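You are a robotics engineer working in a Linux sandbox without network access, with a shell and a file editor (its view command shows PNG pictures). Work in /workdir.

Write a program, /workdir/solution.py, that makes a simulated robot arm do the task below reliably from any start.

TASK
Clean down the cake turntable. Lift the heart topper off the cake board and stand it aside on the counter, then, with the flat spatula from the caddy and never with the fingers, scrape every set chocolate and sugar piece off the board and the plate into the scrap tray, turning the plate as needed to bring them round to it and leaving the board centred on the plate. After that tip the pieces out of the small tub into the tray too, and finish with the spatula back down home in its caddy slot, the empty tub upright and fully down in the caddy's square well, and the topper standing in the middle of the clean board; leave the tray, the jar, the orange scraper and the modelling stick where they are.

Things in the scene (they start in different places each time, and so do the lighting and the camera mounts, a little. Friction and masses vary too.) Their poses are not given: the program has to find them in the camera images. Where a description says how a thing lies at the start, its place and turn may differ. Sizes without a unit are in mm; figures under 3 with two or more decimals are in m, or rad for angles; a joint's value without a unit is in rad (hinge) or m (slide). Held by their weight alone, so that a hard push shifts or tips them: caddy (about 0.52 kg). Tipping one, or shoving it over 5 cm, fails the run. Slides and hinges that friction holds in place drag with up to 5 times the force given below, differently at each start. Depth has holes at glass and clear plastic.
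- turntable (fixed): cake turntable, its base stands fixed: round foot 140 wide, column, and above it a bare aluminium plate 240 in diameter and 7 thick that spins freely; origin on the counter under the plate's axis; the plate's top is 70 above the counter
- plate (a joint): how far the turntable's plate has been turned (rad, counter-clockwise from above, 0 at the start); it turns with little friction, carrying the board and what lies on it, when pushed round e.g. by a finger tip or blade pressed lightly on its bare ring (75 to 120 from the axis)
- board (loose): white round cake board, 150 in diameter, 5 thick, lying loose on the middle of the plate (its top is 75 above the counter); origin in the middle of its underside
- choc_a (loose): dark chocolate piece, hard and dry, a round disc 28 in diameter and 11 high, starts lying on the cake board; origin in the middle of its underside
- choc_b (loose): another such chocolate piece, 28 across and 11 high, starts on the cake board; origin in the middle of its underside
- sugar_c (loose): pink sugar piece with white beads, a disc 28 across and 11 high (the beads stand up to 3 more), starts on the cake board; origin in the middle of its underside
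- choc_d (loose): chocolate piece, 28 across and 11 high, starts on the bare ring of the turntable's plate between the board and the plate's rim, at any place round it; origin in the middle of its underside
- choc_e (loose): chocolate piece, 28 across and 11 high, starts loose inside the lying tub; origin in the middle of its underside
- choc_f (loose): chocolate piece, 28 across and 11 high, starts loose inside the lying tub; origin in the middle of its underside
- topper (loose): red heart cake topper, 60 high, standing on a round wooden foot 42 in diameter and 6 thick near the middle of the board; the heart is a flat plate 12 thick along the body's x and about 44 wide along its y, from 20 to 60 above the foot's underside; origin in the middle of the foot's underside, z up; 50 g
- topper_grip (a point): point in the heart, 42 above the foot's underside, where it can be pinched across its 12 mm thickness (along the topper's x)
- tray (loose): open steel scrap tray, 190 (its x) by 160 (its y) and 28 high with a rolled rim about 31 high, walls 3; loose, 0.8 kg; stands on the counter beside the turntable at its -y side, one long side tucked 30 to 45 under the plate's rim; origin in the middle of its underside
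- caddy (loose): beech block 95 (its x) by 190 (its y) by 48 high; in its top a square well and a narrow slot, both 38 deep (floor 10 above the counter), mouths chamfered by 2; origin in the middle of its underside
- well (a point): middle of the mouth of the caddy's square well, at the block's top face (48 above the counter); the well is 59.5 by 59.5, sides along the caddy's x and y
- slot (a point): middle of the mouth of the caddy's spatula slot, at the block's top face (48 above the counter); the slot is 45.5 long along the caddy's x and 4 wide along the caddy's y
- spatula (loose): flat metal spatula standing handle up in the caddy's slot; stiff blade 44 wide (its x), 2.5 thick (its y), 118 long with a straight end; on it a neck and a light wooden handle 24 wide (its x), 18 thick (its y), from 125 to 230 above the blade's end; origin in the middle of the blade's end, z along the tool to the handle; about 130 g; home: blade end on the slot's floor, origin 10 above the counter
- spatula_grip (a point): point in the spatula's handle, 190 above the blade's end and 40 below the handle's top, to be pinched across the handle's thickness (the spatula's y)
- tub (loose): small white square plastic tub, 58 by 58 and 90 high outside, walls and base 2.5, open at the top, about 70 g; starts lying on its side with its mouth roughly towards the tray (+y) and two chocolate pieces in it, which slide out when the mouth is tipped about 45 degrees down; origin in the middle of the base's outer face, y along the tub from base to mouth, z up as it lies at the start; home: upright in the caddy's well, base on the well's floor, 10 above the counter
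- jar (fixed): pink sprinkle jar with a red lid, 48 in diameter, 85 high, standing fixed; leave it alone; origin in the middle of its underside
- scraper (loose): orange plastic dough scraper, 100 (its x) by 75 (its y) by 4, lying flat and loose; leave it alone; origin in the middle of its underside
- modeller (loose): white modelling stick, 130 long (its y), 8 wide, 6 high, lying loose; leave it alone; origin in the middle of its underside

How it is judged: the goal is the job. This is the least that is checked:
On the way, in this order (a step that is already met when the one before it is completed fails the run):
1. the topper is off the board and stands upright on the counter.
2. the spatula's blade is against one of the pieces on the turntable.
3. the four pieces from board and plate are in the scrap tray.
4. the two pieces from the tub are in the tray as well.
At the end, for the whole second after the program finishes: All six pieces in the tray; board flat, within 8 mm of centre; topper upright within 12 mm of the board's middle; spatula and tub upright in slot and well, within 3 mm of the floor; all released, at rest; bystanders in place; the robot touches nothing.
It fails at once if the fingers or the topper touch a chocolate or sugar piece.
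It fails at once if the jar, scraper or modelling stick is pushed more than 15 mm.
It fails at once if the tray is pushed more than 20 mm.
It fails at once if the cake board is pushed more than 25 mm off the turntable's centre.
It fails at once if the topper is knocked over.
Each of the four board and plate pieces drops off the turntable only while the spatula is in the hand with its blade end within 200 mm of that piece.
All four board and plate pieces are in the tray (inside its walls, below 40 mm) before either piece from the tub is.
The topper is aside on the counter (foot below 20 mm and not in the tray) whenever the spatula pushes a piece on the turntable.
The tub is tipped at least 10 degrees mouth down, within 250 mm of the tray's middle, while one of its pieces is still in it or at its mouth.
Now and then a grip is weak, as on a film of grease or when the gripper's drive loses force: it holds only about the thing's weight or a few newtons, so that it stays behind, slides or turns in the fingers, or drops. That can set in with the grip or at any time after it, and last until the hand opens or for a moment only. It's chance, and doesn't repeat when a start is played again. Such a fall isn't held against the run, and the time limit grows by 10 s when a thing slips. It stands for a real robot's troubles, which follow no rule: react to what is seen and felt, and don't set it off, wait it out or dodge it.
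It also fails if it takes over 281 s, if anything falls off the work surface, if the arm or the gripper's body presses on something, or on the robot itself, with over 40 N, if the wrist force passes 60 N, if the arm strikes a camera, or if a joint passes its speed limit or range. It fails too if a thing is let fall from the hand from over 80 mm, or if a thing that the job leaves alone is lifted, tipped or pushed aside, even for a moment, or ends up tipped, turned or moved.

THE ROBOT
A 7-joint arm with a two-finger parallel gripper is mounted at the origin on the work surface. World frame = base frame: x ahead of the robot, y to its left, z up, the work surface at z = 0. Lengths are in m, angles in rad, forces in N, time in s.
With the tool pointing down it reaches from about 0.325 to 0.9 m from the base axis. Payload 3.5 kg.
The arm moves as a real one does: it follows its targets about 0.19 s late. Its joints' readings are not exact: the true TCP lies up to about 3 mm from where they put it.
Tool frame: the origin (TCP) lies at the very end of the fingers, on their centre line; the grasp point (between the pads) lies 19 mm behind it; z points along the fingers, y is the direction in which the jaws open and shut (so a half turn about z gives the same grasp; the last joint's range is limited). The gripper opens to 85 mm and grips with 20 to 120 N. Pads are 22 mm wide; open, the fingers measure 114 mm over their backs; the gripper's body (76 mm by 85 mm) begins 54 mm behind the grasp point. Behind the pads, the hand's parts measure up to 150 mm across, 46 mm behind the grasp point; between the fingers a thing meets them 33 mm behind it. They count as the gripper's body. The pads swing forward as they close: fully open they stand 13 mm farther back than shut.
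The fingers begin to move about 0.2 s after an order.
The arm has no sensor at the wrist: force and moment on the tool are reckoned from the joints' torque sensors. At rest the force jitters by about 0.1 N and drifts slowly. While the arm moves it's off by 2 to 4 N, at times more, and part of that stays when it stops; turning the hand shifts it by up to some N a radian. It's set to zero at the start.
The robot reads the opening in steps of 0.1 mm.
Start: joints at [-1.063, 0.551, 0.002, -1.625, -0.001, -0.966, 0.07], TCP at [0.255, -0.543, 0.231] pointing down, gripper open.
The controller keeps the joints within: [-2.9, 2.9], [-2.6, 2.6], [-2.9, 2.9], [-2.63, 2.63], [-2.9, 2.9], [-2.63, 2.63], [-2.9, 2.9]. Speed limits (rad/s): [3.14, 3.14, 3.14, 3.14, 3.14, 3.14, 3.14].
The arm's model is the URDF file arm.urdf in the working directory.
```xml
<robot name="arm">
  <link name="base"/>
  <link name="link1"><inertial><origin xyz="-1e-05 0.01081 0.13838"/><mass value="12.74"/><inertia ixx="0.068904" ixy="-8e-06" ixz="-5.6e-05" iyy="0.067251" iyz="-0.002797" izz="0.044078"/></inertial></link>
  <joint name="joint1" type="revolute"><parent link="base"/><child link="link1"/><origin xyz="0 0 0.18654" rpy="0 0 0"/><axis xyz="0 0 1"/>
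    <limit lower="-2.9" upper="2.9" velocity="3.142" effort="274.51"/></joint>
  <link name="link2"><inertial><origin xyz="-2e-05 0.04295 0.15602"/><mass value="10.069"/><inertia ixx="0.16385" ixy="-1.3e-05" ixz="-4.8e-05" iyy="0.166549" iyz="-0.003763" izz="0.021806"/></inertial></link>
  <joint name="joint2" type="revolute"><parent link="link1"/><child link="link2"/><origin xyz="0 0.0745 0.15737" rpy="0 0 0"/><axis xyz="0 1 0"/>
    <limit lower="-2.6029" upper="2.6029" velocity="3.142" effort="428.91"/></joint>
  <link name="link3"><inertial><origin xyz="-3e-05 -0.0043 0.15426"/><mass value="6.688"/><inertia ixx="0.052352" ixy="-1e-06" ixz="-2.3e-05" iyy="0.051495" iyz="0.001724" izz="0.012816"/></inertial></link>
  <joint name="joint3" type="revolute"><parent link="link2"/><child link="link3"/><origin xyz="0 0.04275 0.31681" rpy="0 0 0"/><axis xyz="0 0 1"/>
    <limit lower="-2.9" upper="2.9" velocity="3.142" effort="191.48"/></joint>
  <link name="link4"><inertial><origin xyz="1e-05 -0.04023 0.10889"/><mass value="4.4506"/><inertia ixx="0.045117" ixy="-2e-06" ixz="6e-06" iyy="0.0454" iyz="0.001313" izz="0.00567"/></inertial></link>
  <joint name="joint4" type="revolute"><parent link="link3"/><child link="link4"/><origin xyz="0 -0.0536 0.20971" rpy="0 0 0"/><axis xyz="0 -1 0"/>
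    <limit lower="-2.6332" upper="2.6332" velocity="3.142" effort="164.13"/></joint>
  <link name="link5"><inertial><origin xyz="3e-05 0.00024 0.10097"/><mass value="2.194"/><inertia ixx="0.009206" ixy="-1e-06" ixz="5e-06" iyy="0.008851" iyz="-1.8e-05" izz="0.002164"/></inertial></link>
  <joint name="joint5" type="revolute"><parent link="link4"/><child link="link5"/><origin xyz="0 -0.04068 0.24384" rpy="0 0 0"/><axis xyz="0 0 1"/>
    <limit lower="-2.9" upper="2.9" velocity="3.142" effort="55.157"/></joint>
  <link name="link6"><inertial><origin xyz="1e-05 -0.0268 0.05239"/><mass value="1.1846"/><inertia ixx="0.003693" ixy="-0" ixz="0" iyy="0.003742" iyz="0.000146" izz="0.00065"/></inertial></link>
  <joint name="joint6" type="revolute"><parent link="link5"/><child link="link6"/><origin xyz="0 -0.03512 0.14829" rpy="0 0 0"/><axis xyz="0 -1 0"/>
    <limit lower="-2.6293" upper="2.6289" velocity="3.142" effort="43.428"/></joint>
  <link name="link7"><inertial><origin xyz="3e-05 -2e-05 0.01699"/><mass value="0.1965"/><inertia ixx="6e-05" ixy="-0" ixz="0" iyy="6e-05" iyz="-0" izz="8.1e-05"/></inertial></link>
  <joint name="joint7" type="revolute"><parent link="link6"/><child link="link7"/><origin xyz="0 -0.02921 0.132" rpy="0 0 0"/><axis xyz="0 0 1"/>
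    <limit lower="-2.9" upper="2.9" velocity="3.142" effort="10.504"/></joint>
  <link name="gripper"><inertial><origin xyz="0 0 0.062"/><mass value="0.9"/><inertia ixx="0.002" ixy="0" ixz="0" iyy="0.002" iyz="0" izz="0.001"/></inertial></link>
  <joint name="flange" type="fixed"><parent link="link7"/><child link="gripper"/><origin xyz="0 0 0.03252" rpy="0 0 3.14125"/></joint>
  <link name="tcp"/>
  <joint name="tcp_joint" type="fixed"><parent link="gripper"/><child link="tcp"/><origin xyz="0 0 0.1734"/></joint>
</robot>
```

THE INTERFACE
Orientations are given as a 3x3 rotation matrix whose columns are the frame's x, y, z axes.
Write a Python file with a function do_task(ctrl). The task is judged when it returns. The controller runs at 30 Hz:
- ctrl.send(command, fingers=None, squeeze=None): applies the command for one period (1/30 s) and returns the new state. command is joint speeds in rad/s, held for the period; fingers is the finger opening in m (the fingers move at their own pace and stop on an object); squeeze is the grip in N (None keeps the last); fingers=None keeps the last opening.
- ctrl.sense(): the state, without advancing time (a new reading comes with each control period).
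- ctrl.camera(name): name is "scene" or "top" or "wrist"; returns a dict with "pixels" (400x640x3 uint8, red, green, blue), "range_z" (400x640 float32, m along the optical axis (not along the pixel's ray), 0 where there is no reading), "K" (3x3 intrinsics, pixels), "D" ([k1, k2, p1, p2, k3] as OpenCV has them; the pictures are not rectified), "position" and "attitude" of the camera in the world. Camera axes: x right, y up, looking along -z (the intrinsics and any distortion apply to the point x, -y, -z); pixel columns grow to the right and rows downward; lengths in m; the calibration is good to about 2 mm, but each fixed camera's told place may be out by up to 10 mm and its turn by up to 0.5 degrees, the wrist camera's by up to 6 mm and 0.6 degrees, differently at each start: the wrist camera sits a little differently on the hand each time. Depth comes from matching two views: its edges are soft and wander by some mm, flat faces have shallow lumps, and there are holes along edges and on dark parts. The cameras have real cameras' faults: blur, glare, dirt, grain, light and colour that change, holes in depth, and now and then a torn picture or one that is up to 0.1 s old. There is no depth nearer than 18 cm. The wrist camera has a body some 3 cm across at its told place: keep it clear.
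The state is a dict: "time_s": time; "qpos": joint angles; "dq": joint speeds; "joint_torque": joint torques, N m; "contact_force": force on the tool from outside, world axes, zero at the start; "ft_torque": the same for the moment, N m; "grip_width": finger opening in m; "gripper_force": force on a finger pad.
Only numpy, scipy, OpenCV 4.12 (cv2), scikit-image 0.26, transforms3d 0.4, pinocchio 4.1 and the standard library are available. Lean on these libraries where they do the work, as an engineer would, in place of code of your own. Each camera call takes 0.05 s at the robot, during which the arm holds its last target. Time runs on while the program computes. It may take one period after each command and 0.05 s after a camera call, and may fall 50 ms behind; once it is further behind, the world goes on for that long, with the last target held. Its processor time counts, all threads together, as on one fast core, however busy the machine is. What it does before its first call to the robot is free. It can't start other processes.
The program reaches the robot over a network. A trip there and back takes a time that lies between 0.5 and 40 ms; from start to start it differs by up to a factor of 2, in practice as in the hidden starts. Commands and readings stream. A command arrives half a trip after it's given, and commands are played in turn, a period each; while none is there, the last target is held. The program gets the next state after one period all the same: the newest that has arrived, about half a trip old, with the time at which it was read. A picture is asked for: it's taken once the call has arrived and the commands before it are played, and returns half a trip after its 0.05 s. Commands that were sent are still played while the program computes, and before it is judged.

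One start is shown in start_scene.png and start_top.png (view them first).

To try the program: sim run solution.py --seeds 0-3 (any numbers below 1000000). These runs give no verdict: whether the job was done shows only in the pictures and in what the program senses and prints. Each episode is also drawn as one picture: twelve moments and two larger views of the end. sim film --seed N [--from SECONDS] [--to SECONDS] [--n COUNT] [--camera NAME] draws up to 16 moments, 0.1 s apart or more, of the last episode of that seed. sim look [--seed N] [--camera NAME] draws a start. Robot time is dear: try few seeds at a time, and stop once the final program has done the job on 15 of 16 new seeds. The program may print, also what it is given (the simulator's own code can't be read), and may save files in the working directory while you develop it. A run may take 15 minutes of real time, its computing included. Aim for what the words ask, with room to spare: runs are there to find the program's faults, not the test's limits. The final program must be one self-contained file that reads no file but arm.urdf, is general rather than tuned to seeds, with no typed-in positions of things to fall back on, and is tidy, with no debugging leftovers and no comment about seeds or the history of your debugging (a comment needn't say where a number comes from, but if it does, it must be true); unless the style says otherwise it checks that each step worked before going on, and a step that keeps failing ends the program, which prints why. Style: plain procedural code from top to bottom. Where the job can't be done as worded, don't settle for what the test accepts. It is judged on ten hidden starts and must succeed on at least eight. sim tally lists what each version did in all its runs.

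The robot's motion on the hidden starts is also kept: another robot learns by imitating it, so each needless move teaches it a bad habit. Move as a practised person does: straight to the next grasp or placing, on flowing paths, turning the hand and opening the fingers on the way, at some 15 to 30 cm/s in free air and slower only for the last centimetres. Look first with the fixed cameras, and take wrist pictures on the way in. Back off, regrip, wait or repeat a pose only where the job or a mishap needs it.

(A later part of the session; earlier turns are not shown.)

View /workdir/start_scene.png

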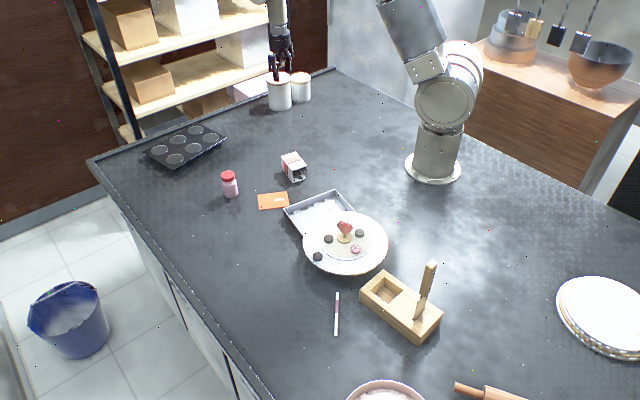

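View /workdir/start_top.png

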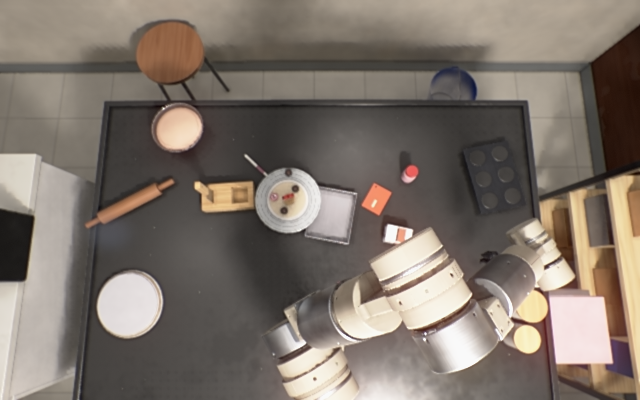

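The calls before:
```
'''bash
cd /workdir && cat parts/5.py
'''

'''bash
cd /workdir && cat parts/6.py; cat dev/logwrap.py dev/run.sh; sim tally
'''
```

```text

# ---------------------------------------------------------------- holding the spatula

def spatula_home():
    """The spatula's pose in its slot; it is symmetric, so its x is taken away from the robot."""
    slot = standing(world.caddy, CADDY_FLOOR, world.caddy[2]) @ shift(y=SLOT_Y)
    return standing(slot[:2, 3], CADDY_FLOOR, wrap(world.caddy[2], np.pi))


def spatula_grasp():
    return hand_down((0, 0), SPATULA_PINCH, 0.0)


def measure_caddy(view):
    place = measure(view, world.caddy, CADDY, CADDY_TOP)
    if place is None:
        raise Mishap("the caddy is not seen from above")
    place[2] = world.caddy[2] + wrap(place[2] - world.caddy[2], np.pi)
    note_caddy(place)


def recognise_spatula(view, near):
    """Pose of the spatula, in its slot or lying with its y up, anywhere in a view; or None."""
    home = spatula_home()
    if np.sum((abs(view.z - 0.19) < 0.06) & (apart(view.points, home[:2, 3]) < 0.025)) > 150:
        return home
    for points, _ in strays(view, near, 0.012):
        face, size = top_face(points)
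        if abs(size[0] - HANDLE_WIDTH) > 0.01 or abs(size[1] - HANDLE_LENGTH) > 0.02:
            continue
        x, y, z = apply(np.linalg.inv(face), view.points[view.z < 0.27]).T
        on_blade = (abs(z + HANDLE_THICKNESS / 2 - BLADE_HALF_THICKNESS) < 0.003) & (abs(x) < 0.02)
        side = np.sign(np.sign(y[on_blade & (abs(abs(y) - 0.085) < 0.02)]).sum())
        if side:
            origin = apply(face, np.array([0, side * (SPATULA_LENGTH - HANDLE_LENGTH / 2),
                                           -HANDLE_THICKNESS / 2]))
            return frame(origin, side * face[:3, 0], -side * face[:3, 1])
    return None


def spatula_in_hand(view):
    """The grasp as it is now, from the outline of handle and blade that faces the camera."""
    points = view.points[view.z > BOARD_TOP + PIECE_HEIGHT + 0.004]
    points = apply(arm.mount @ np.linalg.inv(view.camera), points)
    x, _, z = (points[(abs(points[:, 1]) < 0.008) & (points[:, 2] < 0.16)] + (0, 0, GRASP_POINT)).T
    bins = (z / 0.003).astype(int)
    edge = [np.flatnonzero(bins == k)[x[bins == k].argmax()] for k in np.unique(bins)]
    tilts, offsets = np.meshgrid(np.arange(-0.6, 0.6, 0.004), np.arange(-0.005, 0.0051, 0.0005))
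    tilts, offsets = tilts.reshape(-1, 1), offsets.reshape(-1, 1)
    across = x[edge] * np.cos(tilts) - z[edge] * np.sin(tilts) - offsets - 0.0005
    miss = np.minimum(abs(across - HANDLE_WIDTH / 2), abs(across - BLADE_HALF_WIDTH))
    fits = np.exp(-(miss / 0.0012) ** 2).sum(axis=1)
    tilt, offset = tilts[fits.argmax(), 0], offsets[fits.argmax(), 0]
    across, along = x * np.cos(tilt) - z * np.sin(tilt) - offset, x * np.sin(tilt) + z * np.cos(tilt)
    along = along[(across > 0.015) & (across < 0.022)]
    if fits.max() < 10 or len(along) < 8:
        return None
    shoulder = np.median(along[along < np.percentile(along, 10) + 0.003])
    return np.linalg.inv(shift(z=-GRASP_POINT) @ turn(y=tilt)
                         @ shift(x=offset, z=shoulder + BLADE_LENGTH) @ turn(x=np.pi))


def check_spatula(view):
    """Allow for a small slip of the spatula in the fingers; raise Mishap after a large one."""
    grasp = spatula_in_hand(view)
    if grasp is None:
        grasp = spatula_in_hand(wrist_view())
    if grasp is None:
        arm.grip_failed = True
        raise Mishap("the spatula is not seen in the hand")
    end = np.linalg.inv(grasp)[:3, 3]
    if np.linalg.norm(end - np.linalg.inv(arm.grasp)[:3, 3]) > 0.003:
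        arm.grasp = grasp
    if abs(end[0]) > 0.012 or abs(end[2] - SPATULA_PINCH) > 0.005:
        arm.grip_failed = True
        raise Mishap("the spatula has moved in the fingers")


def regrip_spatula():
    """Stand the spatula on what is under it, between the fingers, and take a fresh grip."""
    now = held_pose()
    spot, yaw = now[:2, 3], bearing(now[:2, 0])
    if abs(apart(spot, world.plate) - PLATE_RADIUS) < 0.02:
        spot = world.plate[:2] + RING * heading(bearing(spot - world.plate[:2]))
    foot = spot + np.outer([-1, 0, 1], BLADE_HALF_WIDTH * heading(yaw))
    floor = CADDY_FLOOR if floor_under(spot) == CADDY_FLOOR else floor_under(foot).max()
    upright = standing(spot, floor, yaw)
    arm.squeeze = LIGHT_GRIP
    play(plan(arm.q, [(at_least(standing(spot, now[2, 3], yaw), floor + 0.004), MEDIUM),
                      (raised(upright, 0.004), 0.1), (raised(upright, -0.004), 0.015)], arm.grasp),
         touch_below=1.0)
    world.lost["spatula"] = upright[:3, 3]
    release(HANDLE_THICKNESS + 0.006)
    move((upright @ spatula_grasp(), SLOW))
    grip("spatula", upright, HANDLE_THICKNESS, TOOL_GRIP)


def pick_spatula():
    """Take the spatula from its slot; one that has fallen is first put back there."""
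    if "spatula" in world.lost and not arm.held:
        pose = search("spatula", recognise_spatula)
        if pose[2, 2] < 0.95:
            grasps = [leaning_grasp((0, out, 0.17), (0, 1, 0), (0, 0, 1), lean, -1)
                      for out in (-0.003, 0.002) for lean in (0.75, 0.4)]
            pick_up_fallen("spatula", pose, grasps, HANDLE_WIDTH, PINCH_OPENING, spatula_goals(2))
    if arm.held:
        put_spatula_back()
    home = spatula_home()
    note_spatula_at_home()
    arm.fingers = PINCH_OPENING
    measure_caddy(look(go_over(raised(home @ spatula_grasp(), 0.09))))
    pick("spatula", spatula_home(), spatula_grasp(), HANDLE_THICKNESS, PINCH_OPENING, TOOL_GRIP)


def spatula_goals(ways):
    homes = [spatula_home() @ turn(z=k * np.pi) for k in range(ways)]
    return [(home, raised(home, CADDY_TOP - CADDY_FLOOR + 0.02)) for home in homes]


def held_like_a_tool():
    return arm.held == "spatula" and abs(arm.grasp[0, 0]) > 0.7


def put_spatula_back():
    as_picked = held_like_a_tool()
    path, home, _ = plan_carry(arm.q, "spatula", arm.grasp, spatula_goals(1 if as_picked else 2),
                               0.0 if as_picked else 0.07)
    if path is None:
        raise Mishap("no way is found to bring the spatula to its slot")
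    if not as_picked:  # lying in the fingers, it needs the strong grip until it is upright
        play(path)
        path = plan(arm.q, [])
    arm.squeeze = LIGHT_GRIP
    tries = [(0.0, (0, 0))] * as_picked + [(ENTRY_TILT, (0, 0.001 * y))
                                           for y in (0, 2, -2, 4, -4, 6, -6, 8, -8)]
    if not insert(path, home, home[:2, 0], BLADE_HALF_WIDTH, tries):
        arm.grip_failed = True
        raise Mishap("the spatula didn't go into its slot")
    note_spatula_at_home()
    release(PINCH_OPENING)


# ---------------------------------------------------------------- scraping

def update_pieces(view):
    """Bring the list of pieces on the turntable up to date; hidden ones stay as they were."""
    heights, cells = height_map(view, world.plate, 0.14, 0.002, BOARD_TOP + PIECE_HEIGHT + 0.004)
    above = heights - np.where(outside(cells, world.board, BOARD) < 0, BOARD_TOP, PLATE_TOP)
    on, off = above > 0.007, above < 0.007
    seen = discs(on, off, cells)
    for piece in world.pieces:
        spot = apart(cells, piece) < PIECE_RADIUS
        if (len(seen) < 4 and off[spot].sum() < 0.4 * spot.sum()
                and all(apart(piece, other) > 0.024 for other in seen)):
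            seen.append(piece)
    world.pieces = seen


def look_at_turntable(*waypoints):
    """Take the spatula through waypoints, then check its grip, the board and the pieces."""
    view = look(plan(arm.q, waypoints, arm.grasp))
    check_spatula(view)
    board = measure(view, world.board, BOARD, BOARD_TOP + 0.0055, 0.008)
    if board is not None and apart(board, world.board) > 0.003:
        world.board = board
    update_pieces(view)


def to_tray():
    return bearing(world.tray[:2] - world.plate[:2])


def on_ring(piece):
    return outside(piece, world.board, BOARD) > -0.004


def blade(xy, z, along):
    """Pose of the upright spatula with a face of its blade square to a direction."""
    return standing(xy, z, along + np.pi / 2)


def lift_blade():
    return at_least(held_pose(), BLADE_TRAVEL), MEDIUM


def behind(piece, along):
    return piece - (PIECE_RADIUS + 0.008) * heading(along)


def rim_point(piece, along):
    """Where a piece that is pushed in a direction leaves the plate."""
    ahead, aside = local(piece, (*world.plate[:2], along))
    return piece + (np.sqrt(max(PLATE_RADIUS ** 2 - aside ** 2, 0)) - ahead) * heading(along)


def best_stroke(piece):
    """Direction in which one straight stroke takes a piece into the tray, or None."""
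    others = np.array([other for other in world.pieces if other is not piece]).reshape(-1, 2)
    best, best_cost = None, np.inf
    for along in to_tray() + np.radians(np.arange(-40, 41, 5)):
        ahead, aside = local(piece, (*world.plate[:2], along))
        if abs(aside) > 0.06 or (on_ring(piece) and ahead < 0):
            continue
        first, last = behind(piece, along), rim_point(piece, along)
        margin = -outside(last + 0.01 * heading(along), world.tray, TRAY)
        room = outside(others, (*(first + last) / 2, along),
                       (apart(first, last) / 2 + 0.002, BLADE_HALF_WIDTH, 0.0)).min(initial=1.0)
        heaping = sum(max(0.03 - apart(last, spot), 0) for spot in world.drops)
        cost = (0.5 * abs(aside) + 0.02 * abs(along - to_tray()) + heaping
                + 3 * max(0.045 - margin, 0) + 10 * max(0.02 - room, 0))
        if margin > 0.032 and room > 0.012 and cost < best_cost:
            best, best_cost = along, cost
    return best


def stroke(piece, along):
    """Waypoints that push a piece off the rim, the blade dropping once it has left the board."""
    first, last = behind(piece, along), rim_point(piece, along) - 0.002 * heading(along)
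    line = np.linspace(first, last, int(apart(first, last) / 0.002) + 2)
    over_board = np.flatnonzero([
        outside(world.board, (*xy, along), (BLADE_HALF_THICKNESS, BLADE_HALF_WIDTH, 0.0))
        < BOARD_RADIUS + 0.004 for xy in line])
    high, low = BOARD_TOP + BLADE_GAP, PLATE_TOP + BLADE_GAP
    way = [(first, BLADE_TRAVEL - 0.003, MEDIUM), (first, high if len(over_board) else low, 0.08)]
    if len(over_board):
        way += [(line[min(over_board[-1] + 2, len(line) - 1)], high, 0.1),
                (line[min(over_board[-1] + 6, len(line) - 1)], low, 0.08)]
    way += [(last, low, 0.08), (last, BLADE_TRAVEL, MEDIUM)]
    return [(blade(xy, z, along), speed) for xy, z, speed in way]


def plan_turn(angle):
    """Where on the ring to start turning the plate, which corner of the blade to press with, and
    the blade's first and last yaw. The blade keeps its face roughly to the way it goes, since a
    load along its width would twist it in the fingers."""
    now, centre, options = held_pose(), world.plate[:2], []
    twist = np.sign(angle) * max(abs(angle) - 0.9, 0)
    for first in np.radians(np.arange(0, 360, 10)):
        if any(-0.6 < np.sign(angle) * wrap(bearing(piece - centre) - first) < 1.2
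               for piece in world.pieces if on_ring(piece)):
            continue
        for side in (-1, 1):
            yaw = wrap(first + (angle - twist) / 2 + (side < 0) * np.pi)
            if max(abs(yaw - bearing(centre)), abs(yaw + twist - bearing(centre))) > 2.4:
                continue
            there = max(apart(centre + RING * heading(first), now[:2, 3]) / FAST,
                        abs(yaw - bearing(now[:2, 0])) / TURN_SPEED)
            back = max(RING * apart(heading(first + angle), heading(to_tray())) / FAST,
                       abs(yaw + twist - wrap(to_tray() + np.pi / 2)) / TURN_SPEED)
            options.append((there + back, first, side, yaw, yaw + twist))
    if not options:
        raise RuntimeError("there is no room on the ring to turn the plate by")
    return min(options)[1:]


def turn_plate(piece):
    """Press a corner of the blade on the bare ring and turn the plate to bring a piece round."""
    centre = world.plate[:2]
    angle = wrap(to_tray() - bearing(piece - centre))
    first, side, first_yaw, last_yaw = plan_turn(angle)
    under_pinch = np.arctan2(BLADE_HALF_WIDTH, SPATULA_PINCH + GRASP_POINT)

    def pressing(share, z):
        return (standing(centre + RING * heading(first + share * angle), z,
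                         first_yaw + share * (last_yaw - first_yaw))
                @ turn(y=-side * under_pinch) @ shift(x=side * BLADE_HALF_WIDTH))

    path = plan(arm.q, [lift_blade(), (pressing(0, BLADE_TRAVEL), FAST),
                        (pressing(0, PLATE_TOP + 0.012), MEDIUM)], arm.grasp)
    landed = land(path, pressing(0, PLATE_TOP), 0.02)
    if landed is None or abs(landed) > 0.004:
        arm.grip_failed = True
        raise Mishap("the blade didn't meet the plate where it should")
    wanted, offset = arm.free_force[2] + PRESS_FORCE, np.array([0.0, 0.0, -0.0005])

    def keep_pressing(q):
        offset[2] = np.clip(offset[2] + 1.5e-5 * (arm.state["contact_force"][2] - wanted),
                            -0.004, 0.002)
        return nudged(q, offset)

    arc = [(pressing(share, PLATE_TOP + landed), 0.11)
           for share in np.linspace(0, 1, int(abs(angle) / 0.1) + 2)]
    play(plan(arm.q, arc, arm.grasp), adjust=keep_pressing)
    spin = turn(z=angle)[:2, :2]
    world.pieces = [centre + spin @ (other - centre) for other in world.pieces]
    world.board = np.r_[centre + spin @ (world.board[:2] - centre), 0.0]


def next_stroke():
    """The piece to deal with next and its stroke, which is None if the plate must turn first."""
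    pieces = sorted(world.pieces, key=lambda piece: (not on_ring(piece),
                                                     -piece @ heading(to_tray())))
    for piece in [piece for piece in pieces if on_ring(piece)] or pieces:
        along = best_stroke(piece)
        if along is not None:
            return piece, along
    if abs(wrap(to_tray() - bearing(pieces[0] - world.plate[:2]))) < 0.2:
        return pieces[0], to_tray()
    return pieces[0], None


def centre_board():
    """Nudge the board back to the middle of the plate with the blade."""
    inward = bearing(world.plate[:2] - world.board[:2])
    along = to_tray() + wrap(inward - to_tray(), np.pi)
    first = world.board[:2] - (BOARD_RADIUS + 0.008) * heading(inward)
    last = world.plate[:2] - (BOARD_RADIUS + BLADE_HALF_THICKNESS) * heading(inward)
    low = PLATE_TOP + 0.0018
    world.board = world.plate.copy()
    look_at_turntable(lift_blade(), (blade(first, BLADE_TRAVEL, along), FAST),
                      (blade(first, low, along), SLOW), (blade(last, low, along), 0.02),
                      (blade(first, low + 0.004, along), SLOW),
                      (blade(first, BLADE_TRAVEL, along), MEDIUM))


def scrape():
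    """Clear board and plate, looking again from behind each piece on the way down to it."""
    beside = world.plate[:2] - 0.1 * heading(to_tray()) - 0.03 * heading(to_tray() + np.pi / 2)
    look_at_turntable((at_least(held_pose(), BLADE_TRAVEL + 0.015), BRISK),
                      (blade(beside, BLADE_TRAVEL + 0.02, to_tray()), FAST))
    for _ in range(20):
        if not world.pieces and apart(world.board, world.plate) < 0.0055:
            note("turntable", world.plate, PLATE, BOARD_TOP)
            return
        if not world.pieces:
            centre_board()
            continue
        piece, along = next_stroke()
        waypoints = [lift_blade()]
        if along is None:
            turn_plate(piece)
            waypoints = [lift_blade()]
        elif apart(held_pose()[:2, 3], behind(piece, along)) < 0.04:
            waypoints = stroke(piece, along)
            world.pieces = [other for other in world.pieces if other is not piece]
            world.drops.append(rim_point(piece, along))
        if world.pieces:
            piece, along = next_stroke()
            along = first_of(along, to_tray())
            waypoints.append((blade(behind(piece, along), BLADE_TRAVEL, along), 0.24))
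        look_at_turntable(*waypoints)
    raise RuntimeError("the pieces don't come off the turntable")


def clean_turntable():
    if held_like_a_tool() and arm.grip_failed:
        regrip_spatula()
    if not held_like_a_tool():
        pick_spatula()
    arm.squeeze = TOOL_GRIP
    scrape()
    put_spatula_back()
```

```text

# ---------------------------------------------------------------- the tub

def tub_home(side):
    """The tub's pose in the well, for each of the four ways round that it fits."""
    return (standing(world.caddy, CADDY_FLOOR, world.caddy[2]) @ shift(y=WELL_Y)
            @ turn(z=side * np.pi / 2) @ turn(x=np.pi / 2))


def tub_grasps():
    """Grasps across the tub near its mouth, the handiest first; shallow ones pass over the jar."""
    return [leaning_grasp((0, TUB_LENGTH - 0.022, TUB_WIDTH / 2 - depth), (0, 0, 1), (0, 1, 0),
                          lean, side) @ shift(z=GRASP_POINT)
            for depth, side in ((0.014, 1), (0.014, -1), (0.0, 1), (0.0, -1))
            for lean in (0.17, 0.3, 0.44)]


def mouth_evidence(view, face):
    """Positive if the mouth of a lying tub is towards the +y of its top face: the label is nearer
    the base, and only at the mouth can the inside be seen."""
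    x, y, z = np.moveaxis(apply(np.linalg.inv(face).astype(np.float32), view.points), -1, 0)
    top = (abs(z) < 0.012) & (abs(x) < 0.018) & (abs(abs(y) - 0.017) < 0.007)
    blue = [view.picture["pixels"][top & (side * y > 0), 2] for side in (1, -1)]
    label = 0.0
    if min(map(len, blue)) > 5:
        label = (blue[0].mean() - blue[1].mean()) / (blue[0].mean() + blue[1].mean() + 1)
    inside = (z < -0.023) & (abs(x) < 0.02) & (abs(y) < 0.036)
    return label + 0.3 * np.sign(y[inside]).sum() / (inside.sum() + 40)


def tub_under(face, evidence):
    return face @ turn(z=0 if evidence > 0 else np.pi) @ shift(0, -TUB_LENGTH / 2, -TUB_WIDTH / 2)


def find_upright_tub(view, guess, floor):
    """Pose of the tub if it stands upright on a floor near a guess, else None."""
    rim = view.points[abs(view.z - floor - TUB_LENGTH + 0.006) < 0.012]
    rim = rim[apart(rim, guess) < 0.06]
    inside = view.z[apart(view.points, guess) < 0.02]
    if len(rim) < 100 or np.sum(inside > floor + 0.07) > 0.3 * len(inside):
        return None
    centre, _, angle = cv2.minAreaRect(1e3 * rim[:, :2])
    place, agreement = fit_outline(rim, np.r_[np.array(centre) / 1e3, np.radians(angle)], TUB_END)
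    return standing(place, floor, place[2]) @ turn(x=np.pi / 2) if agreement > 0.5 else None


def recognise_tub(view, near):
    """Pose of the tub, lying or upright, anywhere in a view; or None."""
    for points, _ in strays(view, near, 0.03):
        face, size = top_face(points)
        if abs(size - (TUB_WIDTH, TUB_LENGTH)).max() < 0.012:
            return tub_under(face, mouth_evidence(view, face))
        middle = (points.min(axis=0) + points.max(axis=0)) / 2
        pose = find_upright_tub(view, middle, float(floor_under(middle)))
        if pose is not None:
            return pose
    return None


def sight_tub():
    """Rough pose of the lying tub, from the fixed cameras."""
    views = [fixed_view(name) for name in world.camera_shift]
    found = [match_near(view, world.obstacles["tub"][0], TUB_SIDE, TUB_WIDTH, 0.011, 0.04)
             for view in views]
    place = max(found, key=lambda match: match[1])[0]
    evidence = sum(mouth_evidence(view, standing(at, TUB_WIDTH, at[2])) * np.cos(at[2] - place[2])
                   for view, (at, score) in zip(views, found) if score > 0.4)
    return tub_under(standing(place, TUB_WIDTH, place[2]), evidence)


def tub_in_place():
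    """Whether the far edge of the held tub, too near to have depth, is where the grasp puts it."""
    picture = arm.ctrl.camera("wrist")
    edges = np.array([(0, y, z) for y in (0, TUB_LENGTH) for z in (-TUB_WIDTH / 2, TUB_WIDTH / 2)])
    pixels = project(picture, arm.grasp @ arm.mount, edges)
    u, v = np.round(pixels[pixels[:, 1].argmin()]).astype(int)
    near = picture["range_z"][max(v - 100, 0):v + 100, u - 25:u + 25] < 0.21
    near = ndimage.binary_opening(near, np.ones((3, 3)))[::-1]
    tops = v + 100 - np.argmin(ndimage.binary_closing(near, np.ones((5, 1)))[3:], axis=0) - 3
    clear_edge = np.median(abs(tops - np.median(tops))) <= 1 and abs(np.median(tops) - v) < 90
    return not clear_edge or abs(np.median(tops) - v) <= 4


def check_tub():
    if not tub_in_place() and not tub_in_place():
        arm.grip_failed = True
        raise Mishap("the tub has moved in the fingers")


def plan_pour(start, grasp):
    """Cheapest path that takes the lifted tub level over the tray and tips it; and its price."""
    at_lip = shift(0, -TUB_LENGTH, TUB_WIDTH / 2) @ grasp
    lip, balls = tool_pose(start) @ np.linalg.inv(at_lip), loaded_balls("tub", grasp)
    middle = world.tray[:2] + 0.016 * heading(to_tray())  # of what the plate doesn't cover
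    best, best_price = None, np.inf
    for swivel in np.radians([0, 30, -30, 60, -60, 90, -90, 120, -120, 150, -150, 180]):
        yaw = bearing(lip[:2, 0]) + swivel
        spot = middle - 0.015 * heading(yaw + np.pi / 2)
        for height in (0.048, 0.065):
            level = standing(spot, height, yaw)
            ready, tipped = level @ turn(x=-0.25), level @ turn(x=-world.pour_tilt)
            if (abs(swivel) / TURN_SPEED + 1 > best_price
                    or min(gap_at(pose @ at_lip, balls) for pose in (ready, tipped)) < 0.004):
                continue
            path = plan(start, [(standing(spot, max(lip[2, 3], 0.1), yaw), 0.22), (ready, MEDIUM),
                                (tipped, MEDIUM)], at_lip)
            price = path.duration + charge(path, balls) + 30 * (height - 0.048) if path else np.inf
            if price < best_price:
                best, best_price = path, price
    return best, best_price


def entry_corner(home):
    """The tub's corner that goes into the well first: away from the hand and from the spatula."""
    to_spatula = home[:2, 0] @ heading(world.caddy[2] + np.pi / 2)
    return -home[:2, 2] - (1 if to_spatula > 0 else -1) * home[:2, 0]


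def plan_stow(start, grasp):
    """Cheapest path from pouring to above the well; the tub's home there; and the price."""
    tub = tool_pose(start) @ np.linalg.inv(grasp)
    away = plan(start, [(raised(tub @ turn(x=0.4), 0.03), BRISK)], grasp)
    if away is None:
        return None, None, np.inf
    goals = [(home, corner_first(home, entry_corner(home), TUB_WIDTH / 2, -0.003, 0.02, ENTRY_TILT))
             for home in map(tub_home, (1, -1, 0))]
    path, home, price = plan_carry(away.end, "tub", grasp, goals)
    return joined(away, path), home, price


def plan_lift(start):
    return plan(start, [(raised(tool_pose(start), 0.1), BRISK)])


def choose_tub_grasp(tub, grasps):
    """The tub's frame and a grasp with which picking, pouring and stowing are all comfortable."""
    world.obstacles.pop("tub", None)
    frames = [tub] if tub[2, 1] < 0.9 else [tub @ turn(y=k * np.pi / 2) for k in range(4)]
    best, best_price = None, np.inf
    for grasp in grasps:
        for pose in frames:
            path, price = plan_pick(pose @ grasp, WIDE_OPENING)
            lift = plan_lift(path.end) if price < best_price else None
            pour, pour_price = plan_pour(lift.end, grasp) if lift else (None, np.inf)
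            if price + pour_price >= best_price:
                continue
            stow, _, stow_price = plan_stow(pour.end, grasp)
            price += pour_price + stow_price
            if price < best_price:
                best, best_price = (pose, grasp), price
                if price < path.duration + min(pour.duration + stow.duration, 8.0) + 1.5:
                    return best
    if best is None:
        raise RuntimeError("no grasp of the tub lets the arm both empty and stow it")
    return best


def pick_tub():
    tub = search("tub", recognise_tub) if "tub" in world.lost else sight_tub()
    world.lost["tub"] = tub[:3, 3]
    tub, grasp = choose_tub_grasp(tub, tub_grasps())
    arm.fingers = WIDE_OPENING
    if tub[2, 2] > 0.999 and tub[2, 3] < TUB_WIDTH / 2 + 0.002:  # flat on the counter
        view = look(go_over(raised(tub @ grasp, 0.11)))
        middle = apply(tub, np.array([0, TUB_LENGTH / 2, 0]))
        place = measure(view, middle, TUB_SIDE, TUB_WIDTH)
        if place is None:
            raise Mishap("the tub is not seen from above")
        jar = world.obstacles["jar"][0]
        note("jar", first_of(measure(view, jar, JAR, JAR_TOP), jar), JAR, JAR_TOP)
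        face = standing(place, TUB_WIDTH, place[2])
        tub, grasp = choose_tub_grasp(tub_under(face, mouth_evidence(view, face)),
                                      [grasp] + tub_grasps())
    world.tub = tub
    pick("tub", tub, grasp, TUB_WIDTH, WIDE_OPENING, FIRM_GRIP)


def put_tub_down():
    """Set a tub that is badly held back where it came from, to be picked afresh."""
    arm.squeeze, arm.grip_failed = LIGHT_GRIP, True
    if apart(held_pose()[:2, 3], world.tub[:2, 3]) > 0.01:
        clear = plan(arm.q, [(raised(held_pose(), 0.05), MEDIUM)], arm.grasp)
        play(joined(clear, clear and transfer(clear.end, raised(world.tub, 0.08),
                                              loaded_balls("tub", arm.grasp), arm.grasp)[0]))
    play(plan(arm.q, [(world.tub, 0.04)], arm.grasp), touch_below=1.0)
    world.lost["tub"] = held_pose()[:3, 3]
    release(FULLY_OPEN - 0.01)
    move((raised(held_pose(), 0.1), MEDIUM))


def empty_and_stow_tub():
    if arm.held:
        put_tub_down()
    pick_tub()
    lift = plan_lift(arm.q)
    pour = lift and plan_pour(lift.end, arm.grasp)[0]
    lifted_at = arm.state["time_s"] + 0.65

    def check_once_lifted(q):
        if lifted_at <= arm.state["time_s"] and not world.tub_checked:
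            world.tub_checked = True
            check_tub()
        return q

    world.tub_checked = False
    play(joined(lift, pour), adjust=check_once_lifted)
    path, home, _ = plan_stow(arm.q, arm.grasp)  # meanwhile the pieces slide out
    pause(0.3)
    check_tub()
    play(path)
    check_tub()
    tries = [(ENTRY_TILT, 0.003 * np.array(offset))
             for offset in ((0, 0), (1, 1), (-1, -1), (1, -1), (-1, 1))]
    if not insert(plan(arm.q, []), home, entry_corner(home), TUB_WIDTH / 2, tries):
        raise Mishap("the tub didn't go into the well")
    note("tub", np.r_[home[:2, 3], world.caddy[2]], TUB_END, CADDY_FLOOR + TUB_LENGTH)
    release(WIDE_OPENING)
    inspect_tub(home)


def inspect_tub(home):
    """On the way up to the topper, see that the tub is down and empty and the topper in place."""
    world.lost["tub"] = home[:3, 3]
    over = hand_down(home[:2, 3] - 0.04 * heading(bearing(spatula_home()[:2, 0])), 0.27,
                     bearing(spatula_home()[:2, 0]))
    view = look(transfer(arm.q, over, hand_balls(WIDE_OPENING), least_rise=0.06)[0])
    inside = view.z[outside(view.points, np.r_[home[:2, 3], world.caddy[2]], TUB_END) < -0.009]
    if find_upright_tub(view, home[:2, 3], CADDY_FLOOR) is None:
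        raise Mishap("the tub is not seen upright in the well")
    if np.mean(abs(inside - CADDY_FLOOR - 0.022) < 0.012) > 0.2:
        world.pour_tilt += 0.12
        raise Mishap("a piece is still in the tub")
    del world.lost["tub"]
    seen = view.z[apart(view.points, world.topper[:2, 3]) < 0.02]
    if len(seen) > 100 and np.percentile(seen, 95) < 0.05:
        world.lost["topper"] = world.topper[:3, 3]


# ---------------------------------------------------------------- the job

def attempt(job):
    for _ in range(TRIES):
        try:
            return job()
        except Mishap as mishap:
            print(f"At {arm.state['time_s']:.1f} s {mishap}.")
    raise RuntimeError(f"'{job.__name__.replace('_', ' ')}' went wrong {TRIES} times")


def do_task(ctrl):
    arm.ctrl, arm.state, arm.rays = ctrl, ctrl.sense(), {}
    arm.q = arm.sent = START_TARGET + JOINT_OFFSET
    arm.fingers, arm.squeeze = FULLY_OPEN, FIRM_GRIP
    let_go()
    world.pieces, world.drops, world.lost, world.pour_tilt = [], [], {}, POUR_TILT
    try:
        attempt(calibrate_wrist_camera)
        attempt(survey)
        attempt(stand_topper_aside)
        attempt(clean_turntable)
        attempt(empty_and_stow_tub)
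        attempt(put_topper_back)
        print(f"Done after {arm.state['time_s']:.1f} s.")
    except RuntimeError as reason:
        print(f"Stopped: {reason}.")


_task = do_task
def do_task(ctrl):
    import pickle, time, traceback, sys
    log, shots = [], []
    def send(c, fingers=None, squeeze=None):
        s = ctrl.send(c, fingers=fingers, squeeze=squeeze)
        f = sys._getframe(1); names = []
        while f: names.append(f.f_code.co_name); f = f.f_back
        log.append((arm.q, s, arm.held, arm.grasp, names[1:6], fingers)); return s
    def camera(n):
        p = ctrl.camera(n); shots.append((n, p, arm.state, arm.held, arm.grasp, __import__('copy').deepcopy(vars(world)), sys._getframe(2).f_code.co_name+'<'+sys._getframe(3).f_code.co_name)); return p
    try:
        _task(SimpleNamespace(send=send, camera=camera, sense=ctrl.sense))
    except Exception:
        traceback.print_exc(file=sys.stdout)
    fn = 'data/e_%d.pkl' % int(time.time() * 1e6)
    pickle.dump((log, shots, arm.mount), open(fn, 'wb')); print(fn)
#!/bin/bash
# run.sh program seeds prefix : runs and renames the saved logs by seed
sim run $1 --seeds $2 > /tmp/o.txt; cat /tmp/o.txt
awk -v p=$3 '/^seed/{s=$2; gsub(":","",s)} /^ *data\/e_/{print "mv "$1" data/"p s".pkl"}' /tmp/o.txt | sh
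version 1, dev/cap0.py: 2 runs, on seeds 0-1; peak wrist force 0 N, highest fall 0 mm, largest shift of a thing to be left alone 0 mm
version 2, dev/cap0.py: 12 runs, on seeds 0-11; peak wrist force 0 N, highest fall 0 mm, largest shift of a thing to be left alone 0 mm
version 3, dev/ex1.py: 4 runs, on seeds 0-3; peak wrist force 3 N, highest fall 0 mm, largest shift of a thing to be left alone 0 mm
version 4, dev/ex2.py: 2 runs, on seeds 6-7; peak wrist force 4 N, highest fall 0 mm, largest shift of a thing to be left alone 0 mm
version 5, dev/logged.py: 1 runs, on seeds 2; peak wrist force 33 N, highest fall 0 mm, largest shift of a thing to be left alone 0 mm
version 6, dev/logged.py: 1 runs, on seeds 2; peak wrist force 15 N, highest fall 34 mm, largest shift of a thing to be left alone 0 mm
version 7, dev/x.py: 2 runs, on seeds 2-3; peak wrist force 9 N, highest fall 16 mm, largest shift of a thing to be left alone 0 mm
version 8, dev/x.py: 2 runs, on seeds 8-9; peak wrist force 3 N, highest fall 0 mm, largest shift of a thing to be left alone 0 mm
version 9, dev/logged.py: 4 runs, on seeds 0-3; peak wrist force 23 N, highest fall 37 mm, largest shift of a thing to be left alone 0 mm
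version 10, dev/x.py: 2 runs, on seeds 1-2; peak wrist force 16 N, highest fall 3 mm, largest shift of a thing to be left alone 0 mm
The program as it stands hasn't run.
```

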